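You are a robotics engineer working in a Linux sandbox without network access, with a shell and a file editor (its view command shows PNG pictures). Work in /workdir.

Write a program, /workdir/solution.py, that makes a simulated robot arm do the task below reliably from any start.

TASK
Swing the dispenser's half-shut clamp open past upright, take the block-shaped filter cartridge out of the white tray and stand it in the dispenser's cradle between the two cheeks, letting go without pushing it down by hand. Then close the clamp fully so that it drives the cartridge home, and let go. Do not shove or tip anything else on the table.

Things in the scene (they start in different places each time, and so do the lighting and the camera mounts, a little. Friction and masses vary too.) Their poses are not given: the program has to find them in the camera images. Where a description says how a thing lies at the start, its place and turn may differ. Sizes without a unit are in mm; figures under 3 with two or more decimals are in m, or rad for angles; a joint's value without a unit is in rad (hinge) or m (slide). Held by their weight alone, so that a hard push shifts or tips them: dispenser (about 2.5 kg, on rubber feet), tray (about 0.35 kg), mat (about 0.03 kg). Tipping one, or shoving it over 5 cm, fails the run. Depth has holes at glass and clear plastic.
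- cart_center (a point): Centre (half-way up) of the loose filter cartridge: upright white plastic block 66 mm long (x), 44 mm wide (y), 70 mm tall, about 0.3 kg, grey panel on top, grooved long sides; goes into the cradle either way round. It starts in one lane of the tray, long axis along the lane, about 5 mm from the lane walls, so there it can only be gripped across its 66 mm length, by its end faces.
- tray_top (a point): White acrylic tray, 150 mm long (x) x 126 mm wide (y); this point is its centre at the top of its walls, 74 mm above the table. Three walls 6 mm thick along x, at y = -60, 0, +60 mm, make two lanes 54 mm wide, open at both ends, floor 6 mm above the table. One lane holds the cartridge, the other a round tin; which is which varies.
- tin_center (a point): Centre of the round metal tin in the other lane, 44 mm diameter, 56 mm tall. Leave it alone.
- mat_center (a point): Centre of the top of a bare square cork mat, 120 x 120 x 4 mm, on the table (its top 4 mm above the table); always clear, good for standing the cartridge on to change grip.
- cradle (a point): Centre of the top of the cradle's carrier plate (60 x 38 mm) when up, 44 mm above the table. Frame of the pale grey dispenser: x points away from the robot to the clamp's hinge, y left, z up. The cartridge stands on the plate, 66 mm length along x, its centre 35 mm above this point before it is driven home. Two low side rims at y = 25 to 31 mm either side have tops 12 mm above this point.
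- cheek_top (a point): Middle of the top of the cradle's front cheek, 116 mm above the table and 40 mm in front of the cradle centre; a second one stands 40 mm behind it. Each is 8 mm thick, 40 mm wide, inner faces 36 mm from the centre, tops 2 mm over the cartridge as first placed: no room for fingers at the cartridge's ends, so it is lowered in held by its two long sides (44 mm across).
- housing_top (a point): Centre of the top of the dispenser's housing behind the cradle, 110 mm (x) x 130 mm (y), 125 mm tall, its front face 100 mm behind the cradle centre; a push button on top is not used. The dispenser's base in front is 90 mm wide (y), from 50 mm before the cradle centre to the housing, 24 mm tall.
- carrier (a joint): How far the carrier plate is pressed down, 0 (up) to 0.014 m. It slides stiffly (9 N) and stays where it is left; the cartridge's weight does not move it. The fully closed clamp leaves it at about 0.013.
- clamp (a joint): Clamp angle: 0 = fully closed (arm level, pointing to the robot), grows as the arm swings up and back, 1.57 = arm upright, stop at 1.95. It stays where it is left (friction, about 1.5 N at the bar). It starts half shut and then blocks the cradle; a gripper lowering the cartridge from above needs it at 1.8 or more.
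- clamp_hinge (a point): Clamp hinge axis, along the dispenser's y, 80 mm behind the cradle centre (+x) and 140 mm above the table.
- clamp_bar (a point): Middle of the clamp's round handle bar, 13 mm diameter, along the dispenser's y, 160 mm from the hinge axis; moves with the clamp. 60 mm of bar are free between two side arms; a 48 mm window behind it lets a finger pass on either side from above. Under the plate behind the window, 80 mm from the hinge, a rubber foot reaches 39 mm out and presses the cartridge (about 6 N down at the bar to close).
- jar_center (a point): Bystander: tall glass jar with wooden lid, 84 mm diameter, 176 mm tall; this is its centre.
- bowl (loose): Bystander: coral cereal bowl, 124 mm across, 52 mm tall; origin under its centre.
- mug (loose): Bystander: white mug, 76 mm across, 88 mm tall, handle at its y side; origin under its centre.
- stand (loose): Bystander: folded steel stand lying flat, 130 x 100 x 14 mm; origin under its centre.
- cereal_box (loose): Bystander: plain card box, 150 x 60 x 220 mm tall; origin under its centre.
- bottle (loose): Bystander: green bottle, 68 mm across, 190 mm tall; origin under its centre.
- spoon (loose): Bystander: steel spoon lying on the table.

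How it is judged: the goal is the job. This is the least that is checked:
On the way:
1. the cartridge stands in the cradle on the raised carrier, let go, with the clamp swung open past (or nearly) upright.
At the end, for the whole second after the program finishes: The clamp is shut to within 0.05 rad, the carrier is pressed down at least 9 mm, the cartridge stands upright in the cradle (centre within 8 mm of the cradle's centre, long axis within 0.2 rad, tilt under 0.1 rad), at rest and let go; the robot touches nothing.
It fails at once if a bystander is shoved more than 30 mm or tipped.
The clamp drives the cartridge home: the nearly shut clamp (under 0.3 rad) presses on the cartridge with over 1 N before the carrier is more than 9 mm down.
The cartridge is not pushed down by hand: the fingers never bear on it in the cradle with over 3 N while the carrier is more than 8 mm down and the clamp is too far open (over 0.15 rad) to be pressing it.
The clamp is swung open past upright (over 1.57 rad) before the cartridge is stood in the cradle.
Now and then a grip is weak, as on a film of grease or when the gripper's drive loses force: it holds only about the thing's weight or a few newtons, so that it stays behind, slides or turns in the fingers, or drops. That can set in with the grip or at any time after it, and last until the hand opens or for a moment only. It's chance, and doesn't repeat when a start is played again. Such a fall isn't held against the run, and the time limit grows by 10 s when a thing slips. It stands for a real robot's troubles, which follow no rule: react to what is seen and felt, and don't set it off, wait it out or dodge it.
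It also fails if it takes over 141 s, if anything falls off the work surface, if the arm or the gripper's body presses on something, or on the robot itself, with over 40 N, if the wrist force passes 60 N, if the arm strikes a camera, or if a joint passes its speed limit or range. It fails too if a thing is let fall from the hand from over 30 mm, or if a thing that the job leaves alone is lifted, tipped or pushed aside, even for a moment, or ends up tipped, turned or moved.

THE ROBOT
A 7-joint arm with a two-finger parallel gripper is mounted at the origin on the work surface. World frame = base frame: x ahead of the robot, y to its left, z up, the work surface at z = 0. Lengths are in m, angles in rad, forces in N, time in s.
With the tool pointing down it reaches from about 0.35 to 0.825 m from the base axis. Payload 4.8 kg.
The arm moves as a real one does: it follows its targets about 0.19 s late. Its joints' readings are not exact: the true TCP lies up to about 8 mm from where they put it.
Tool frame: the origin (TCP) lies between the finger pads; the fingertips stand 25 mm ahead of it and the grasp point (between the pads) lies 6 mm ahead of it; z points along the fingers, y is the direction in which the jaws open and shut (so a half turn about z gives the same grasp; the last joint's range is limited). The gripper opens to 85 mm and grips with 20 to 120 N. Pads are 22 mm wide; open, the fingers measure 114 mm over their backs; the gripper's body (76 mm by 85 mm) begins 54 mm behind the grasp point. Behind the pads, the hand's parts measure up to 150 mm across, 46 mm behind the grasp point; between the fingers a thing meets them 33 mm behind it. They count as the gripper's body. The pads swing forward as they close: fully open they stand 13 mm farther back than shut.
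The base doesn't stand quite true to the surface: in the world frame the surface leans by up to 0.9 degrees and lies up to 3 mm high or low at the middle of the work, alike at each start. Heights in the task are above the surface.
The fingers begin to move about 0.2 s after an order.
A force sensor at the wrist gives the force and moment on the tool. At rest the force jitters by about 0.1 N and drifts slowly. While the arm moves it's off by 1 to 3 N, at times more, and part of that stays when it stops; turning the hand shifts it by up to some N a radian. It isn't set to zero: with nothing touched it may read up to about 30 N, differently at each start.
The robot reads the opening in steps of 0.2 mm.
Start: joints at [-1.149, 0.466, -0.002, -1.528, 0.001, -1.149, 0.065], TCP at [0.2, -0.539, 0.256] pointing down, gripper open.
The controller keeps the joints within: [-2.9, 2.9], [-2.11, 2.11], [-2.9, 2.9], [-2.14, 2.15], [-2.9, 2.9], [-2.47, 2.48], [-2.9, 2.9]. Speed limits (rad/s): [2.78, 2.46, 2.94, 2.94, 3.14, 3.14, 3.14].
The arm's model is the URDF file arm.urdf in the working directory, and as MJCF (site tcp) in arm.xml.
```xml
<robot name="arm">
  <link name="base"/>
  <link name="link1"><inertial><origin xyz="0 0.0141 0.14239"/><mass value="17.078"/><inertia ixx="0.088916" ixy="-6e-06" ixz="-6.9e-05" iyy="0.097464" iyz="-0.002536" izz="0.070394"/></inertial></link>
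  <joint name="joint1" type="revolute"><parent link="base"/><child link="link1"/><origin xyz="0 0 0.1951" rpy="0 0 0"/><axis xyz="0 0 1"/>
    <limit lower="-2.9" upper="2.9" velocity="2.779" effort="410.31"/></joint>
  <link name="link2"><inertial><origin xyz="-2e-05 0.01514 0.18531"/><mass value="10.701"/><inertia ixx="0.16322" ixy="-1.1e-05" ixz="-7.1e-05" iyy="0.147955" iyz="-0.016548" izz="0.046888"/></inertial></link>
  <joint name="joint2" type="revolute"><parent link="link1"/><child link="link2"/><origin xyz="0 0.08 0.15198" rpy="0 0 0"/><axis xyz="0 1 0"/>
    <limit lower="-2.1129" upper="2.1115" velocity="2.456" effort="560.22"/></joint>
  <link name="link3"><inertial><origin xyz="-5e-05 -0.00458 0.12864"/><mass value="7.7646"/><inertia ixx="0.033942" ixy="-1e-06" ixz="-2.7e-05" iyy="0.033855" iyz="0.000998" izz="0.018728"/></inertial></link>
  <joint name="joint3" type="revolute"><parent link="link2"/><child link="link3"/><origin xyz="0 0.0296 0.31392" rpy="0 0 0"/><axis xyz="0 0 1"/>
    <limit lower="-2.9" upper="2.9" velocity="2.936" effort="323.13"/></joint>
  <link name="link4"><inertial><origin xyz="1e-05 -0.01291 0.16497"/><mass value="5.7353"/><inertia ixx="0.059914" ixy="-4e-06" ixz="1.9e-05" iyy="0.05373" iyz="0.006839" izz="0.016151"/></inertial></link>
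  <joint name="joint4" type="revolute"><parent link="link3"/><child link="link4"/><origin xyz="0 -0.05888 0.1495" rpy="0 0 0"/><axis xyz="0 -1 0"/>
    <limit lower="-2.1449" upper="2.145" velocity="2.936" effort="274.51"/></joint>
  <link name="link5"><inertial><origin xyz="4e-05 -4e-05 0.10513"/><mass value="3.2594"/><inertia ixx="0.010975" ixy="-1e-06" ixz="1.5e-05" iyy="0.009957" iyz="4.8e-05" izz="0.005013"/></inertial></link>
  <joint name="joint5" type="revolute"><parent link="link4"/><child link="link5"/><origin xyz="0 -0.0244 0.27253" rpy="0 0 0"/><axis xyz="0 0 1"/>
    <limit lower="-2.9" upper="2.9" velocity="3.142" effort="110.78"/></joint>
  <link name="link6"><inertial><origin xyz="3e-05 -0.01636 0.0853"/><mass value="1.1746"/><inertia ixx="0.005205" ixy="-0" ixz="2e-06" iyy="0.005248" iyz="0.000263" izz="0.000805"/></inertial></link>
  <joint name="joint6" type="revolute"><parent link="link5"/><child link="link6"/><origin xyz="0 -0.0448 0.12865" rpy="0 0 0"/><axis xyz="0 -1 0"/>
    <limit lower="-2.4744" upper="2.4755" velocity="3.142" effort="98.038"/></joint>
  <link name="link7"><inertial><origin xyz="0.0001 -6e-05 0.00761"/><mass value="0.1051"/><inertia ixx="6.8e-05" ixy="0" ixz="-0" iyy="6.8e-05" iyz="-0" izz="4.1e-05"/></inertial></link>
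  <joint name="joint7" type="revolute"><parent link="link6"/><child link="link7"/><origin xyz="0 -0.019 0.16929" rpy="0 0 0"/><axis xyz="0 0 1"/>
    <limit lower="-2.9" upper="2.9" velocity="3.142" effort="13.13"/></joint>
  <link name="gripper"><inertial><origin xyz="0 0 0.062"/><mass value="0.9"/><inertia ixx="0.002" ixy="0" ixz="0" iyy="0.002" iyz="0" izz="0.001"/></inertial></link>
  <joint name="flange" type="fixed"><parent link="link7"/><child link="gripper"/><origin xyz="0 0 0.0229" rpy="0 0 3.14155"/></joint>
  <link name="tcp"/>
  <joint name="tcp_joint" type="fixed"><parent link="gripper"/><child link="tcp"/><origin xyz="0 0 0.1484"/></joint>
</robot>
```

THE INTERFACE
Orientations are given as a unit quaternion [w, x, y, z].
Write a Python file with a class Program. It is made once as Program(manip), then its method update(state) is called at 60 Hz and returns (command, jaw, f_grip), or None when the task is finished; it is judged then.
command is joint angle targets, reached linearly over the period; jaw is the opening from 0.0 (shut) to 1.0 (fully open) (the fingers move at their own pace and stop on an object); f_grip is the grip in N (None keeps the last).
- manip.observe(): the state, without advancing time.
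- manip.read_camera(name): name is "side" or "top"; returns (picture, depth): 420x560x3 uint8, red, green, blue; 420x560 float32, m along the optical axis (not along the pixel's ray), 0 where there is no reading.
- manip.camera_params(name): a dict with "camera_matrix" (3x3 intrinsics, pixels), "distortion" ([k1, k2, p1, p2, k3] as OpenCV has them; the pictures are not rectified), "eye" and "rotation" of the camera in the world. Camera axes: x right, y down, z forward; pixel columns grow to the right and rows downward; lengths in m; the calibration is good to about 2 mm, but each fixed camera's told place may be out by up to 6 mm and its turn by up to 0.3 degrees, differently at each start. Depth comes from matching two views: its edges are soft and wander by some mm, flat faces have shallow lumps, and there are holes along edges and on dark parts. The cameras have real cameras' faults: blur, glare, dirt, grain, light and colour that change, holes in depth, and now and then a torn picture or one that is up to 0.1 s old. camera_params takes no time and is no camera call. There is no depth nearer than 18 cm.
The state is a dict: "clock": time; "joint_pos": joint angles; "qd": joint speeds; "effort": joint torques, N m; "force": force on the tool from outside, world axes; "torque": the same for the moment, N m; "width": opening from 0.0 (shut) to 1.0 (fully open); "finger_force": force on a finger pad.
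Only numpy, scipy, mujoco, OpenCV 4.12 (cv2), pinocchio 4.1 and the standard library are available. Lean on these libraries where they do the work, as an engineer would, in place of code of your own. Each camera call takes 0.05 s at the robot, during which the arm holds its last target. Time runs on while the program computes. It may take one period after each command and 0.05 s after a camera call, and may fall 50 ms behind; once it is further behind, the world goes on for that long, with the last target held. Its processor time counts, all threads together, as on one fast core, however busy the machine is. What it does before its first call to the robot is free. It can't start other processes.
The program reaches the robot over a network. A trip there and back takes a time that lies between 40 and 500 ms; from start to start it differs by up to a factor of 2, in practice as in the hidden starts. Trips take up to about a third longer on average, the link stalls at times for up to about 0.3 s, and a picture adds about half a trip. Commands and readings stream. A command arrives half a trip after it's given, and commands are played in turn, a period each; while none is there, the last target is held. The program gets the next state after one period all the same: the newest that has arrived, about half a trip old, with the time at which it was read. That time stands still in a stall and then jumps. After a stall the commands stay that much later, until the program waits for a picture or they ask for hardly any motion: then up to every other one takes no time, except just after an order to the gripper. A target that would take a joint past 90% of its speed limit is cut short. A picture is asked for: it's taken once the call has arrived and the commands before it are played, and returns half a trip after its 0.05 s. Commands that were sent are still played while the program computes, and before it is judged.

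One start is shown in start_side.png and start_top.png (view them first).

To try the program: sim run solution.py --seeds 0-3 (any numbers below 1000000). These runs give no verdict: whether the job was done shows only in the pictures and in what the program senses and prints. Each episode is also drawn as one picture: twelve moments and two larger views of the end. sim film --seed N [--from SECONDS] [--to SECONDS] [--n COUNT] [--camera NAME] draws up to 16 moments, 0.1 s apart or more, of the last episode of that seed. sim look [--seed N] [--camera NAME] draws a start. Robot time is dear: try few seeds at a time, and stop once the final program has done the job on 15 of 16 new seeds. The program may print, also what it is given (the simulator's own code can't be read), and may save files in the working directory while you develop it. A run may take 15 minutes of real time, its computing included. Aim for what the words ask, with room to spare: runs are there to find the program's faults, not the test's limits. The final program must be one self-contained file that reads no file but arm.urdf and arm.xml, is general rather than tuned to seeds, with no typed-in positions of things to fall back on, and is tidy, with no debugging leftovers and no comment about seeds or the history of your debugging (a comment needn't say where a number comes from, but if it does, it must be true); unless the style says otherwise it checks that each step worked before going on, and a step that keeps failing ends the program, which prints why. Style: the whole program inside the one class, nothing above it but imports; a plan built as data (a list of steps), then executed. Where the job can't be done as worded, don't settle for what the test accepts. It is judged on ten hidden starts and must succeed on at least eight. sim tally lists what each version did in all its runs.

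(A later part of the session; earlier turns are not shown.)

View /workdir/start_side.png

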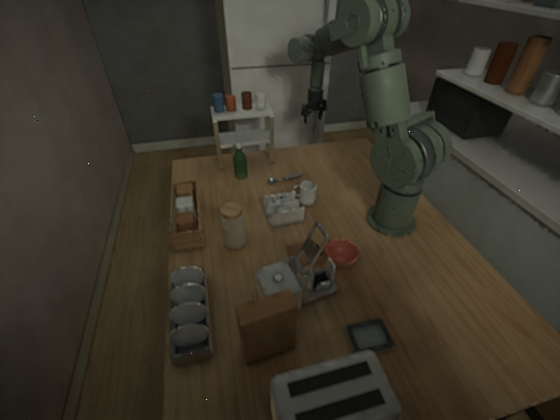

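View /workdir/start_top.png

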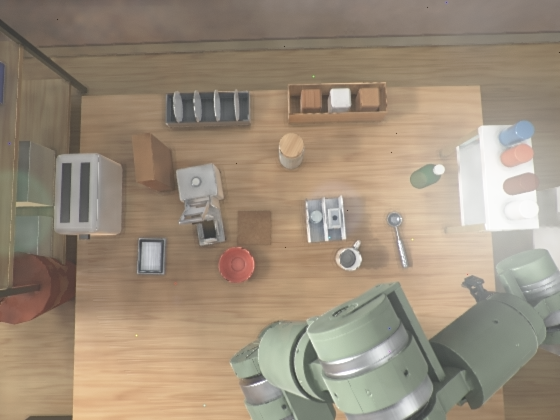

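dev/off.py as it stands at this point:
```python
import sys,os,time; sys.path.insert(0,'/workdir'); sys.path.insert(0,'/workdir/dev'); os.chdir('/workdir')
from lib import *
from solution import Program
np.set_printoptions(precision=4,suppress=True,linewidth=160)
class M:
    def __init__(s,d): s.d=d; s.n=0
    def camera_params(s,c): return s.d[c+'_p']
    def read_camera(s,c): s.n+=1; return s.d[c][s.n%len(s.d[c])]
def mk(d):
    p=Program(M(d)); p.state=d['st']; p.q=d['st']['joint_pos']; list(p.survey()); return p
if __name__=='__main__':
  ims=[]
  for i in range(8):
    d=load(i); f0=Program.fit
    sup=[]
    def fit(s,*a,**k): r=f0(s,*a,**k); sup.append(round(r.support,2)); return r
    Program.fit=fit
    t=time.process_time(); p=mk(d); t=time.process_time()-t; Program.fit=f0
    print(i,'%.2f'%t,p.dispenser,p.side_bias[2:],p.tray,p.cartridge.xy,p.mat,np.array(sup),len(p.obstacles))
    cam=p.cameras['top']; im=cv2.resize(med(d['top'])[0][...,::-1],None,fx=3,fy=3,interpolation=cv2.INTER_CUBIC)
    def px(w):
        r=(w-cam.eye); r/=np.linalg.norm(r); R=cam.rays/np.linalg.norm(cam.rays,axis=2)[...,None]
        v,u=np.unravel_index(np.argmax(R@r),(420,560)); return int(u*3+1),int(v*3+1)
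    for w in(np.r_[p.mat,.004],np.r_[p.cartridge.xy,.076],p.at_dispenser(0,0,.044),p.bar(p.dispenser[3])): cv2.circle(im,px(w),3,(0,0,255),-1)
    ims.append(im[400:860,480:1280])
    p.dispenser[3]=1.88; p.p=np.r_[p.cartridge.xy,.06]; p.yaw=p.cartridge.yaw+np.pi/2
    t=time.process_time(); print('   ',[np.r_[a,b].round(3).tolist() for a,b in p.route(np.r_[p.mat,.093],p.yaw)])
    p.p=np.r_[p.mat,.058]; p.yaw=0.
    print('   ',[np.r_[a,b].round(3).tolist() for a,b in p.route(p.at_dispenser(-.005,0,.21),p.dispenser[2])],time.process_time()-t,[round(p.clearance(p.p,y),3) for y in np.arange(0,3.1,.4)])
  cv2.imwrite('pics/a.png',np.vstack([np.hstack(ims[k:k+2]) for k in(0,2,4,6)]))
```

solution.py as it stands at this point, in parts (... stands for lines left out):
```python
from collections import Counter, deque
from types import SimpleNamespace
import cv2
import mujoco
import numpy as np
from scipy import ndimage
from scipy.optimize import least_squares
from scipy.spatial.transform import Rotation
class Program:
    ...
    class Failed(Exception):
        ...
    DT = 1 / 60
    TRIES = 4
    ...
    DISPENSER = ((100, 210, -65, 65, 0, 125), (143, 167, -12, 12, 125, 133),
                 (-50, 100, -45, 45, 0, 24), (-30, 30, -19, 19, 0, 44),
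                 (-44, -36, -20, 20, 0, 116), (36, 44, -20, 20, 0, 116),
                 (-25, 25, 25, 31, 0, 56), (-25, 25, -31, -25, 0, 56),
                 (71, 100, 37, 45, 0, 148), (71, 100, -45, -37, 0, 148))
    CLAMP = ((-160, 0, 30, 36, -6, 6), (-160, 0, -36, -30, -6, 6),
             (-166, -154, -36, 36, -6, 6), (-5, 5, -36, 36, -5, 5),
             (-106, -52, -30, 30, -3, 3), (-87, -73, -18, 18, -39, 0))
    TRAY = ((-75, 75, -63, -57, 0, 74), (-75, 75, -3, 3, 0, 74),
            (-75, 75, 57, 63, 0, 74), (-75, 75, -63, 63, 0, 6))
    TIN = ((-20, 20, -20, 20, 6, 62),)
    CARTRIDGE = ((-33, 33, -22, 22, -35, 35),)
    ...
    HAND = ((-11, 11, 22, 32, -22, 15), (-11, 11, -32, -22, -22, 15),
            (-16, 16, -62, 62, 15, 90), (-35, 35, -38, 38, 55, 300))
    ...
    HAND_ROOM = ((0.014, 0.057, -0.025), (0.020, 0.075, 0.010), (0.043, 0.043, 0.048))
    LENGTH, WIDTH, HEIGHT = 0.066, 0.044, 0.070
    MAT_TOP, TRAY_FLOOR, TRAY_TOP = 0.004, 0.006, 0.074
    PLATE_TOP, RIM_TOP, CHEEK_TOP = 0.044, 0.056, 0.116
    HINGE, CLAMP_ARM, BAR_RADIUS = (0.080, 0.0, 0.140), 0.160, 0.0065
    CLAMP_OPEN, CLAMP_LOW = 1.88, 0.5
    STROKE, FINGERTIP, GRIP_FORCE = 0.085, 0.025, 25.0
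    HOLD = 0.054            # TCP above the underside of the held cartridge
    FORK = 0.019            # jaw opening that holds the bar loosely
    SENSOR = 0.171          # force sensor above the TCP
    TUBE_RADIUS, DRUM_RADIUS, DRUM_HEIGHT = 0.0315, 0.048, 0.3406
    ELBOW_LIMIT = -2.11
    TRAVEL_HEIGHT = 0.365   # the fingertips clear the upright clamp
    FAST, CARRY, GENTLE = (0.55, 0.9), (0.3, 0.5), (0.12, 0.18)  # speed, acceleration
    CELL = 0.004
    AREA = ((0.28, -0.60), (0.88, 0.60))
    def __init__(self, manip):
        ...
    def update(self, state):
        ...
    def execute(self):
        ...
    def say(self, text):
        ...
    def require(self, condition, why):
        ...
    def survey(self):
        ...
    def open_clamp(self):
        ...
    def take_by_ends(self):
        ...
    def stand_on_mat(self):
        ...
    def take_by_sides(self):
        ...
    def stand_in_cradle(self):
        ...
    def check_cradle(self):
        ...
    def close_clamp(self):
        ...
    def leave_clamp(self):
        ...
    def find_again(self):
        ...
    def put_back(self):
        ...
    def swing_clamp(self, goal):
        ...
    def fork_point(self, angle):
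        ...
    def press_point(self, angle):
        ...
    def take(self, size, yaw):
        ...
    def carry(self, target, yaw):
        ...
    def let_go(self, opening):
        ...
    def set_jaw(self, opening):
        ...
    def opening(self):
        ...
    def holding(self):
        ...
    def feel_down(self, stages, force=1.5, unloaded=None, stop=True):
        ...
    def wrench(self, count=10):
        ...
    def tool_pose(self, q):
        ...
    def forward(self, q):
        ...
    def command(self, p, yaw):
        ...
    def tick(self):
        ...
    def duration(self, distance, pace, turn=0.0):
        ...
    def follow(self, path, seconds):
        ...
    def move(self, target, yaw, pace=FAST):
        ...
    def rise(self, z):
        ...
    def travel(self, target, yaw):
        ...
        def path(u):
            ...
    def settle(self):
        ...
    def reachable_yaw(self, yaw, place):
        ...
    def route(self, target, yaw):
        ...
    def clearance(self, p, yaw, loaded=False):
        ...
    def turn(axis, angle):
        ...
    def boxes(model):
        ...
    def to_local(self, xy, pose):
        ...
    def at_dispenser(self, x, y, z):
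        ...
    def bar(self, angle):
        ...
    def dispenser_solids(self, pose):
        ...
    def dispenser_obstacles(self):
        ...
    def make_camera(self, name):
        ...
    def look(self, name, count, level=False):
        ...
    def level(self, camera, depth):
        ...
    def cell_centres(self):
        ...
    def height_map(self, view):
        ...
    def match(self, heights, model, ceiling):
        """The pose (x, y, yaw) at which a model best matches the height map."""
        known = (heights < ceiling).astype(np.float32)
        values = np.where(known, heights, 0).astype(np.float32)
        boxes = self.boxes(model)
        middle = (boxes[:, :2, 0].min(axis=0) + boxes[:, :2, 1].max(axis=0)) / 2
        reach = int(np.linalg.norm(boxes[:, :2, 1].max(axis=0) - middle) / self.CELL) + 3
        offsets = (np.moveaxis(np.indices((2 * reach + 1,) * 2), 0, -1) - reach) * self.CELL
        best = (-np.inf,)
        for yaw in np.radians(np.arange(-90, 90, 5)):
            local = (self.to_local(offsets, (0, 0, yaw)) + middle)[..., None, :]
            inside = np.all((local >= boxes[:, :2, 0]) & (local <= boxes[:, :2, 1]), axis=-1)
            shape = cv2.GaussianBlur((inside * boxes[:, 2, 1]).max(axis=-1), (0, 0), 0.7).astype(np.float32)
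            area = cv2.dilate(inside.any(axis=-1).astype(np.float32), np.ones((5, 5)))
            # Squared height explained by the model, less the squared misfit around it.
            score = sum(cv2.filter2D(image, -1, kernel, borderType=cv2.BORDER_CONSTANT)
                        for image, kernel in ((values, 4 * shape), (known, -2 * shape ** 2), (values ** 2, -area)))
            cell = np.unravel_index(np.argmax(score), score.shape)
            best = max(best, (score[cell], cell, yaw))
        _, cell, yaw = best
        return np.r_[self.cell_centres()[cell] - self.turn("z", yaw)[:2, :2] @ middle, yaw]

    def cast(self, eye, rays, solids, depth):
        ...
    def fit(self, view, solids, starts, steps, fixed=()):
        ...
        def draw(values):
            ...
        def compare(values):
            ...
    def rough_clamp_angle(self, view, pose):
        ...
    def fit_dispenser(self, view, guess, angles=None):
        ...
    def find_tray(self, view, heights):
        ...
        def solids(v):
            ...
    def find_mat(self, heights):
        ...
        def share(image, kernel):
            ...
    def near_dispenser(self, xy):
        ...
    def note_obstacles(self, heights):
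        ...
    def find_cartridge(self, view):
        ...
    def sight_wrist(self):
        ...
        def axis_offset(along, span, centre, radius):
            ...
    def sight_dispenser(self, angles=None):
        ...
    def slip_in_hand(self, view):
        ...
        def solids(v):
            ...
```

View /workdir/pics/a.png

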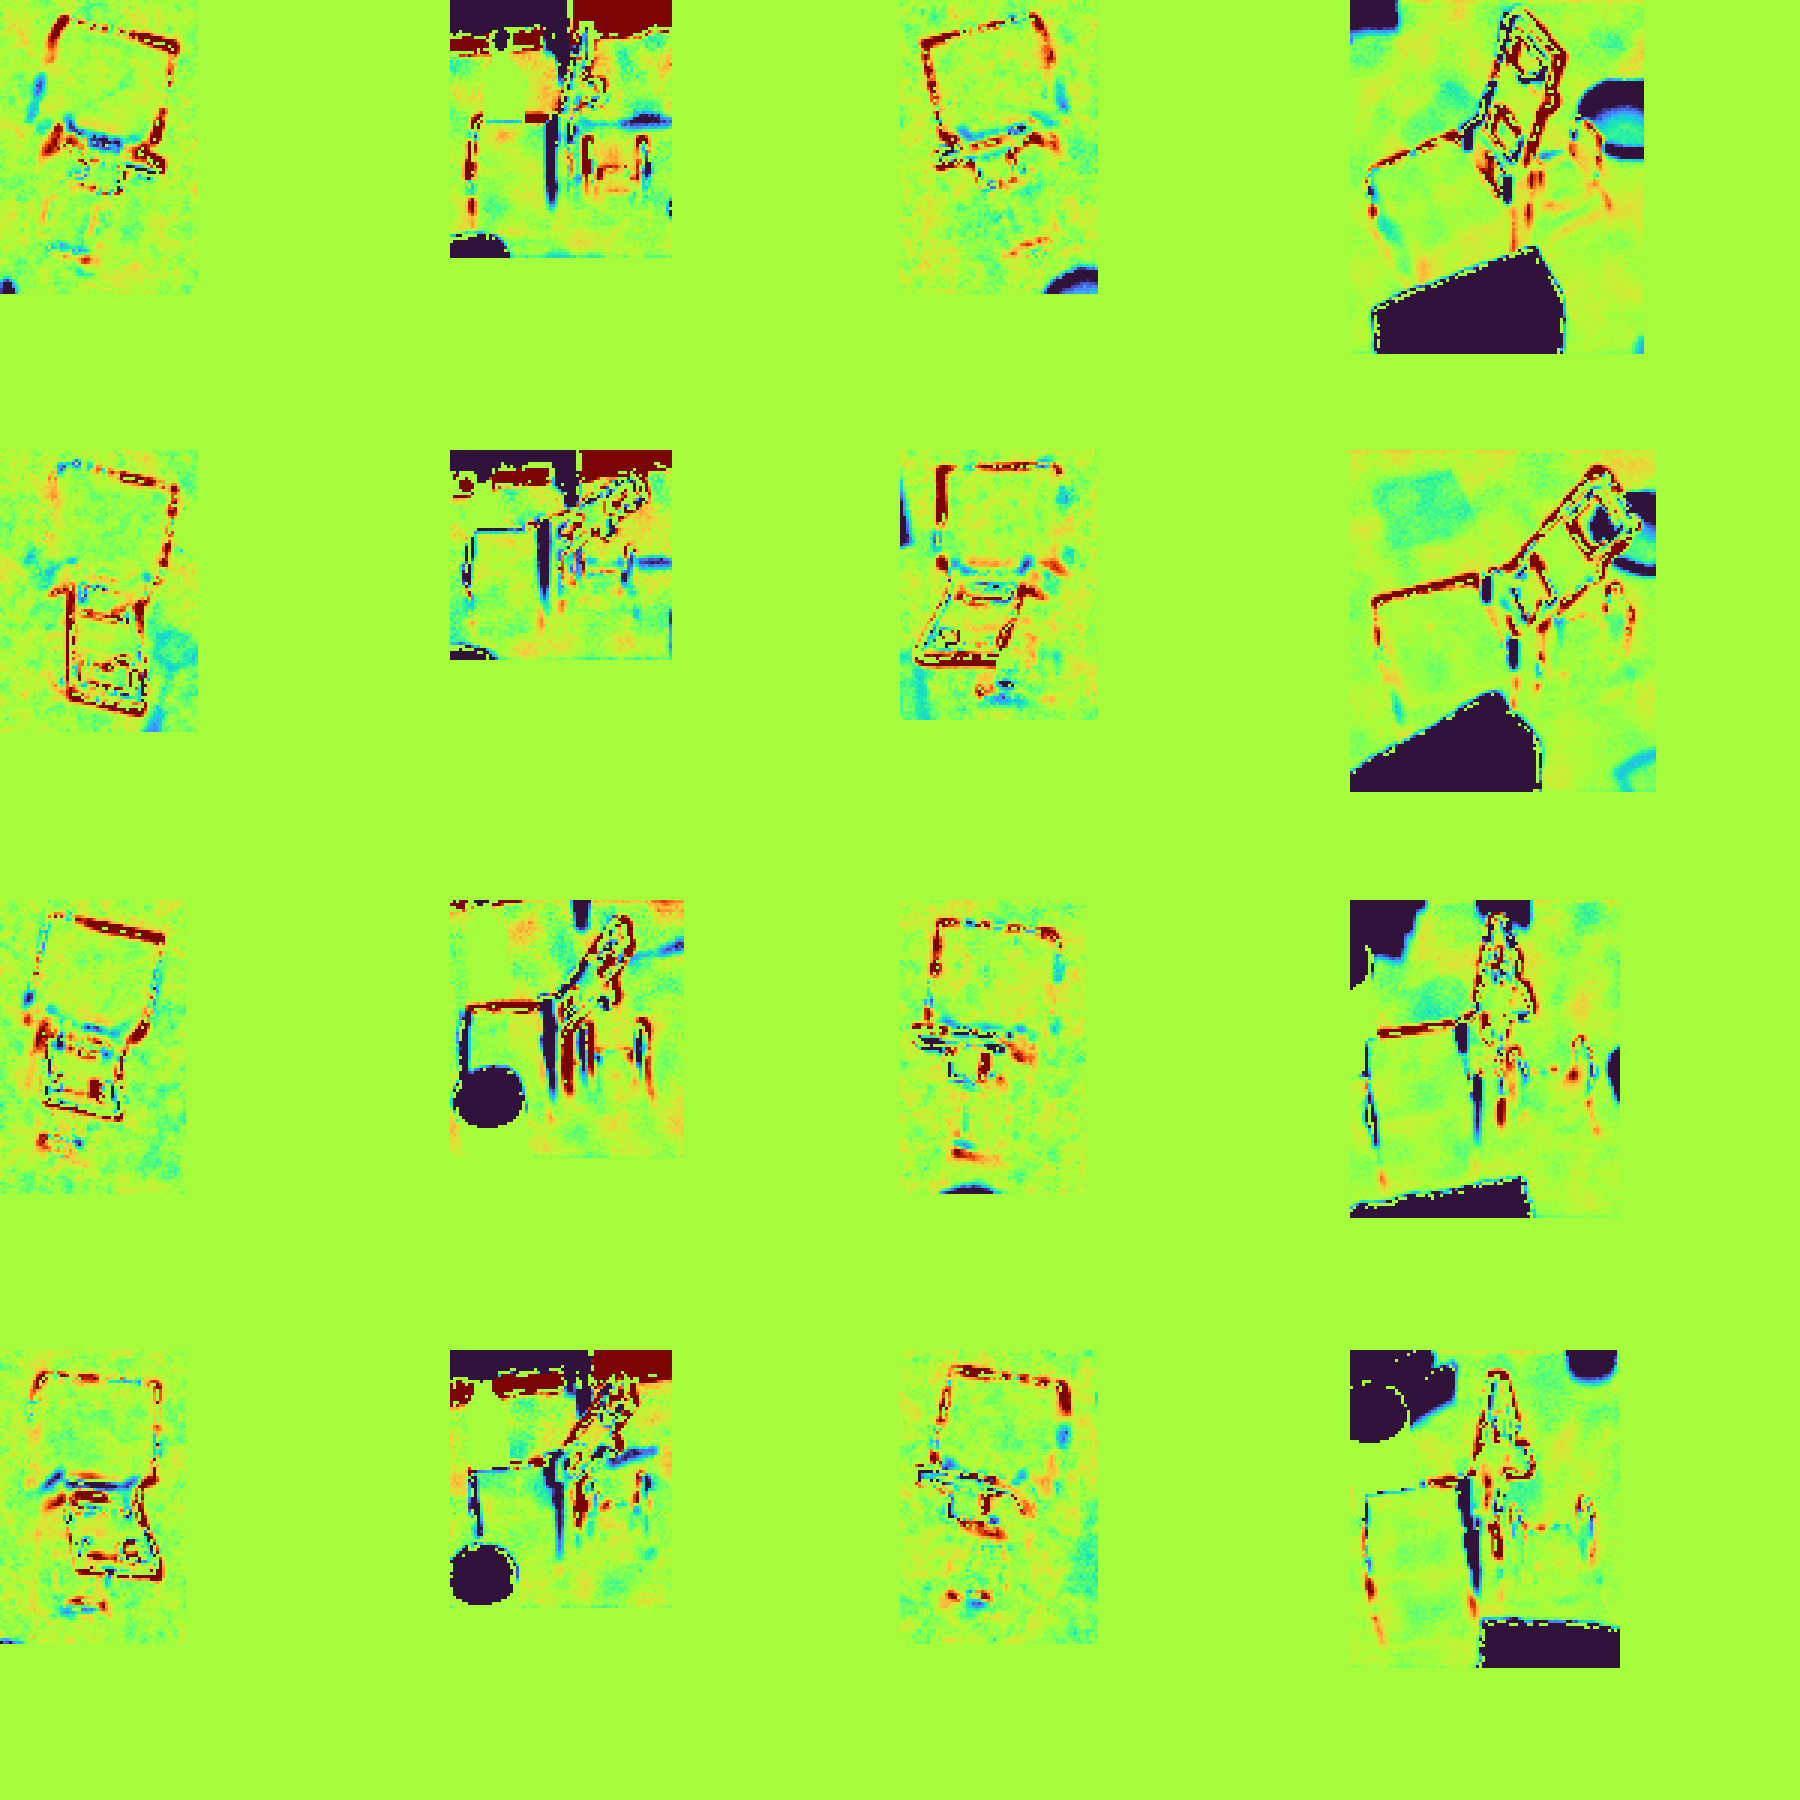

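```bash
cd /workdir; python - <<'E'
s=open('solution.py').read()
s=s.replace("""            # Squared height explained by the model, less the squared misfit around it.
""","""            # The model's squared height where it is seen, less the squared misfit on and around it.
""").replace("((values, 4 * shape), (known, -2 * shape ** 2), (values ** 2, -area))","((values, 3 * shape), (known, -0.5 * shape ** 2), (values ** 2, -1.5 * area))")
open('solution.py','w').write(s)
s=open('dev/off.py').read()
s=s.replace("sup.append(round(r.support,2));","sup.append(round(r.support,2)); os.environ.get('V') and print('  fit',a[2][0],r);")
open('dev/off.py','w').write(s)
E
V=1 python dev/off.py
```

```text
  fit [ 0.4207 -0.2093 -0.2618  1.3586] namespace(value=array([ 0.4212, -0.2159, -0.2385,  1.3396]), support=np.float64(0.9297360248447205))
  fit [ 0.4212 -0.2159 -0.2385  1.3396] namespace(value=array([ 0.4145, -0.216 , -0.2427,  1.3636]), support=np.float64(0.9379888268156424))
  fit [ 0.446   0.222  -0.0873 -0.03   -0.03   -0.02  ] namespace(value=array([ 0.4392,  0.2238, -0.0439,  0.0117,  0.0298,  0.0006]), support=np.float64(0.9241443108233117))
0 1.06 [ 0.4145 -0.216  -0.2406  1.3516] [ 0.0021 -0.012 ] [ 0.4392  0.2238 -0.0439] [0.4522 0.2531] [ 0.514 -0.082] [0.93 0.94 0.92] 1600
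    [[0.452, 0.253, 0.153, 1.527], [0.514, -0.082, 0.153, 1.527], [0.514, -0.082, 0.093, 1.527]]
    [[0.514, -0.082, 0.21, 0.0], [0.462, -0.098, 0.21, -0.12], [0.41, -0.215, 0.21, -0.241], [0.41, -0.215, 0.21, -0.241]] 0.031237627999999962 [np.float64(0.02), np.float64(0.018), np.float64(0.034), np.float64(0.041), np.float64(0.052), np.float64(0.049), np.float64(0.036), np.float64(0.026)]
  fit [0.4287 0.2173 0.2618 1.3531] namespace(value=array([0.4294, 0.2258, 0.2294, 1.3394]), support=np.float64(0.9478223372143165))
  fit [0.4294 0.2258 0.2294 1.3394] namespace(value=array([0.4331, 0.2157, 0.2204, 1.3322]), support=np.float64(0.9233176838810642))
  fit [ 0.594  -0.206  -0.1745 -0.03   -0.03   -0.02  ] namespace(value=array([ 0.5989, -0.2074, -0.1997,  0.0002, -0.0299, -0.0129]), support=np.float64(0.8846153846153846))
1 1.02 [0.4331 0.2157 0.2249 1.3358] [0.0045 0.0036] [ 0.5989 -0.2074 -0.1997] [ 0.5932 -0.2367] [0.39 0.49] [0.95 0.92 0.88] 1643
    [[0.593, -0.237, 0.193, 1.371], [0.442, 0.177, 0.193, 1.371], [0.39, 0.49, 0.193, 1.371], [0.39, 0.49, 0.093, 1.371]]
    [[0.39, 0.49, 0.21, 0.0], [0.428, 0.215, 0.21, 0.225], [0.428, 0.215, 0.21, 0.225]] 0.4140485009999999 [np.float64(0.021), np.float64(0.034), np.float64(0.045), np.float64(0.052), np.float64(0.04), np.float64(0.031), np.float64(0.019), np.float64(0.02)]
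  fit [ 0.4287 -0.3013 -0.2618  0.6291] namespace(value=array([ 0.4287, -0.31  , -0.2141,  0.6336]), support=np.float64(0.9395057174474364))
  fit [ 0.4287 -0.31   -0.2141  0.6336] namespace(value=array([ 0.4316, -0.3064, -0.2003,  0.6486]), support=np.float64(0.9499358151476252))
  fit [ 0.61    0.218  -0.6109 -0.03   -0.03   -0.02  ] namespace(value=array([ 0.6103,  0.218 , -0.6316, -0.0015, -0.03  , -0.0003]), support=np.float64(0.9410681399631676))
2 0.98 [ 0.4316 -0.3064 -0.2072  0.6411] [-0.0069 -0.0075] [ 0.6103  0.218  -0.6316] [0.5913 0.1947] [0.366 0.47 ] [0.94 0.95 0.94] 1663
    [[0.591, 0.195, 0.153, 0.939], [0.366, 0.47, 0.153, 0.939], [0.366, 0.47, 0.093, 0.939]]
    [[0.366, 0.47, 0.21, 0.0], [0.427, -0.305, 0.21, -0.207], [0.427, -0.305, 0.21, -0.207]] 0.01690107399999974 [np.float64(0.069), np.float64(0.08), np.float64(0.093), np.float64(0.088), np.float64(0.077), np.float64(0.063), np.float64(0.061), np.float64(0.06)]
  fit [0.4343 0.291  0.0873 0.9709] namespace(value=array([0.4343, 0.2997, 0.0414, 0.9681]), support=np.float64(0.9309035687167806))
  fit [0.4343 0.2997 0.0414 0.9681] namespace(value=array([0.4355, 0.3057, 0.0424, 0.9519]), support=np.float64(0.9292181069958848))
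  fit [ 0.418  -0.31   -0.1745 -0.03   -0.03   -0.02  ] namespace(value=array([ 0.4212, -0.3117, -0.2236, -0.0086,  0.0304, -0.0003]), support=np.float64(0.9154051647373108))
3 1.10 [0.4355 0.3057 0.0419 0.96  ] [-0.0005  0.0081] [ 0.4212 -0.3117 -0.2236] [ 0.4196 -0.2802] [0.378 0.466] [0.93 0.93 0.92] 1619
    [[0.42, -0.28, 0.153, 1.347], [0.249, 0.143, 0.153, 1.347], [0.378, 0.466, 0.153, 1.347], [0.378, 0.466, 0.093, 1.347]]
    [[0.378, 0.466, 0.21, 0.0], [0.431, 0.305, 0.21, 0.042], [0.431, 0.305, 0.21, 0.042]] 0.23356063000000038 [np.float64(0.052), np.float64(0.051), np.float64(0.051), np.float64(0.05), np.float64(0.064), np.float64(0.055), np.float64(0.045), np.float64(0.045)]
  fit [ 0.4712 -0.1561 -0.1745  0.9605] namespace(value=array([ 0.4756, -0.1514, -0.2044,  0.941 ]), support=np.float64(0.9207832665776591))
  fit [ 0.4756 -0.1514 -0.2044  0.941 ] namespace(value=array([ 0.4818, -0.1535, -0.2018,  0.945 ]), support=np.float64(0.9090909090909091))
  fit [ 0.65    0.198  -0.3491 -0.03   -0.03   -0.02  ] namespace(value=array([ 0.6517,  0.1977, -0.3143,  0.0015, -0.0296,  0.0012]), support=np.float64(0.943767572633552))
4 1.05 [ 0.4818 -0.1535 -0.2031  0.943 ] [-0.0013 -0.002 ] [ 0.6517  0.1977 -0.3143] [0.644  0.1691] [0.382 0.458] [0.92 0.91 0.94] 1662
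    [[0.644, 0.169, 0.153, 1.257], [0.413, 0.364, 0.153, 1.257], [0.382, 0.458, 0.153, 1.257], [0.382, 0.458, 0.093, 1.257]]
    [[0.382, 0.458, 0.21, 0.0], [0.477, -0.152, 0.21, -0.203], [0.477, -0.152, 0.21, -0.203]] 0.06284803500000002 [np.float64(0.049), np.float64(0.067), np.float64(0.064), np.float64(0.057), np.float64(0.057), np.float64(0.063), np.float64(0.046), np.float64(0.048)]
  fit [ 0.4263  0.189  -0.0873  1.4577] namespace(value=array([ 0.4297,  0.1935, -0.1126,  1.4475]), support=np.float64(0.9456521739130435))
  fit [ 0.4297  0.1935 -0.1126  1.4475] namespace(value=array([ 0.4309,  0.1938, -0.1048,  1.4406]), support=np.float64(0.9542130365659778))
  fit [ 0.57   -0.218  -0.5236 -0.03   -0.03   -0.02  ] namespace(value=array([ 0.5667, -0.2179, -0.5358,  0.0123,  0.0303, -0.0012]), support=np.float64(0.9106334841628959))
5 1.01 [ 0.4309  0.1938 -0.1087  1.4441] [-0.0039  0.0034] [ 0.5667 -0.2179 -0.5358] [ 0.5927 -0.1981] [0.35  0.414] [0.95 0.95 0.91] 1583
    [[0.593, -0.198, 0.193, 1.035], [0.421, 0.108, 0.193, 1.035], [0.35, 0.414, 0.193, 1.035], [0.35, 0.414, 0.093, 1.035]]
    [[0.35, 0.414, 0.21, 0.0], [0.426, 0.194, 0.21, -0.109], [0.426, 0.194, 0.21, -0.109]] 0.39486918899999957 [np.float64(0.086), np.float64(0.094), np.float64(0.111), np.float64(0.127), np.float64(0.124), np.float64(0.104), np.float64(0.089), np.float64(0.087)]
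  fit [ 0.4383 -0.243  -0.0873  1.0089] namespace(value=array([ 0.4399, -0.247 , -0.0669,  0.9909]), support=np.float64(0.9405594405594405))
  fit [ 0.4399 -0.247  -0.0669  0.9909] namespace(value=array([ 0.4409, -0.2456, -0.0576,  0.993 ]), support=np.float64(0.9307282415630551))
  fit [ 0.534   0.238   0.2618 -0.03   -0.03   -0.02  ] namespace(value=array([ 0.5377,  0.2398,  0.2194,  0.0003, -0.0306, -0.0087]), support=np.float64(0.9486931268151017))
6 1.02 [ 0.4409 -0.2456 -0.0622  0.9919] [-0.0046 -0.001 ] [0.5377 0.2398 0.2194] [0.5447 0.21  ] [0.43  0.486] [0.94 0.93 0.95] 1673
    [[0.545, 0.21, 0.153, 1.79], [0.437, 0.398, 0.153, 1.79], [0.43, 0.486, 0.153, 1.79], [0.43, 0.486, 0.093, 1.79]]
    [[0.43, 0.486, 0.21, 0.0], [0.436, -0.245, 0.21, -0.062], [0.436, -0.245, 0.21, -0.062]] 0.04248465399999901 [np.float64(0.017), np.float64(0.017), np.float64(0.031), np.float64(0.031), np.float64(0.033), np.float64(0.031), np.float64(0.017), np.float64(0.015)]
  fit [ 0.4983  0.173  -0.0873  1.4019] namespace(value=array([ 0.502 ,  0.1789, -0.1296,  1.3868]), support=np.float64(0.9285714285714286))
  fit [ 0.502   0.1789 -0.1296  1.3868] namespace(value=array([ 0.5049,  0.1826, -0.131 ,  1.3832]), support=np.float64(0.9588438579956017))
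  fit [ 0.634  -0.182   0.4363 -0.03   -0.03   -0.02  ] namespace(value=array([ 0.6339, -0.1819,  0.4086, -0.0011,  0.0307, -0.0005]), support=np.float64(0.932780847145488))
7 1.09 [ 0.5049  0.1826 -0.1303  1.385 ] [0.0007 0.0018] [ 0.6339 -0.1819  0.4086] [ 0.6207 -0.1542] [0.37  0.454] [0.93 0.96 0.93] 1715
    [[0.621, -0.154, 0.143, 1.979], [0.345, 0.15, 0.143, 1.979], [0.37, 0.454, 0.143, 1.979], [0.37, 0.454, 0.093, 1.979]]
    [[0.37, 0.454, 0.21, 0.0], [0.5, 0.183, 0.21, -0.13], [0.5, 0.183, 0.21, -0.13]] 0.04418051300000059 [np.float64(0.066), np.float64(0.072), np.float64(0.06), np.float64(0.052), np.float64(0.052), np.float64(0.06), np.float64(0.062), np.float64(0.063)]
```

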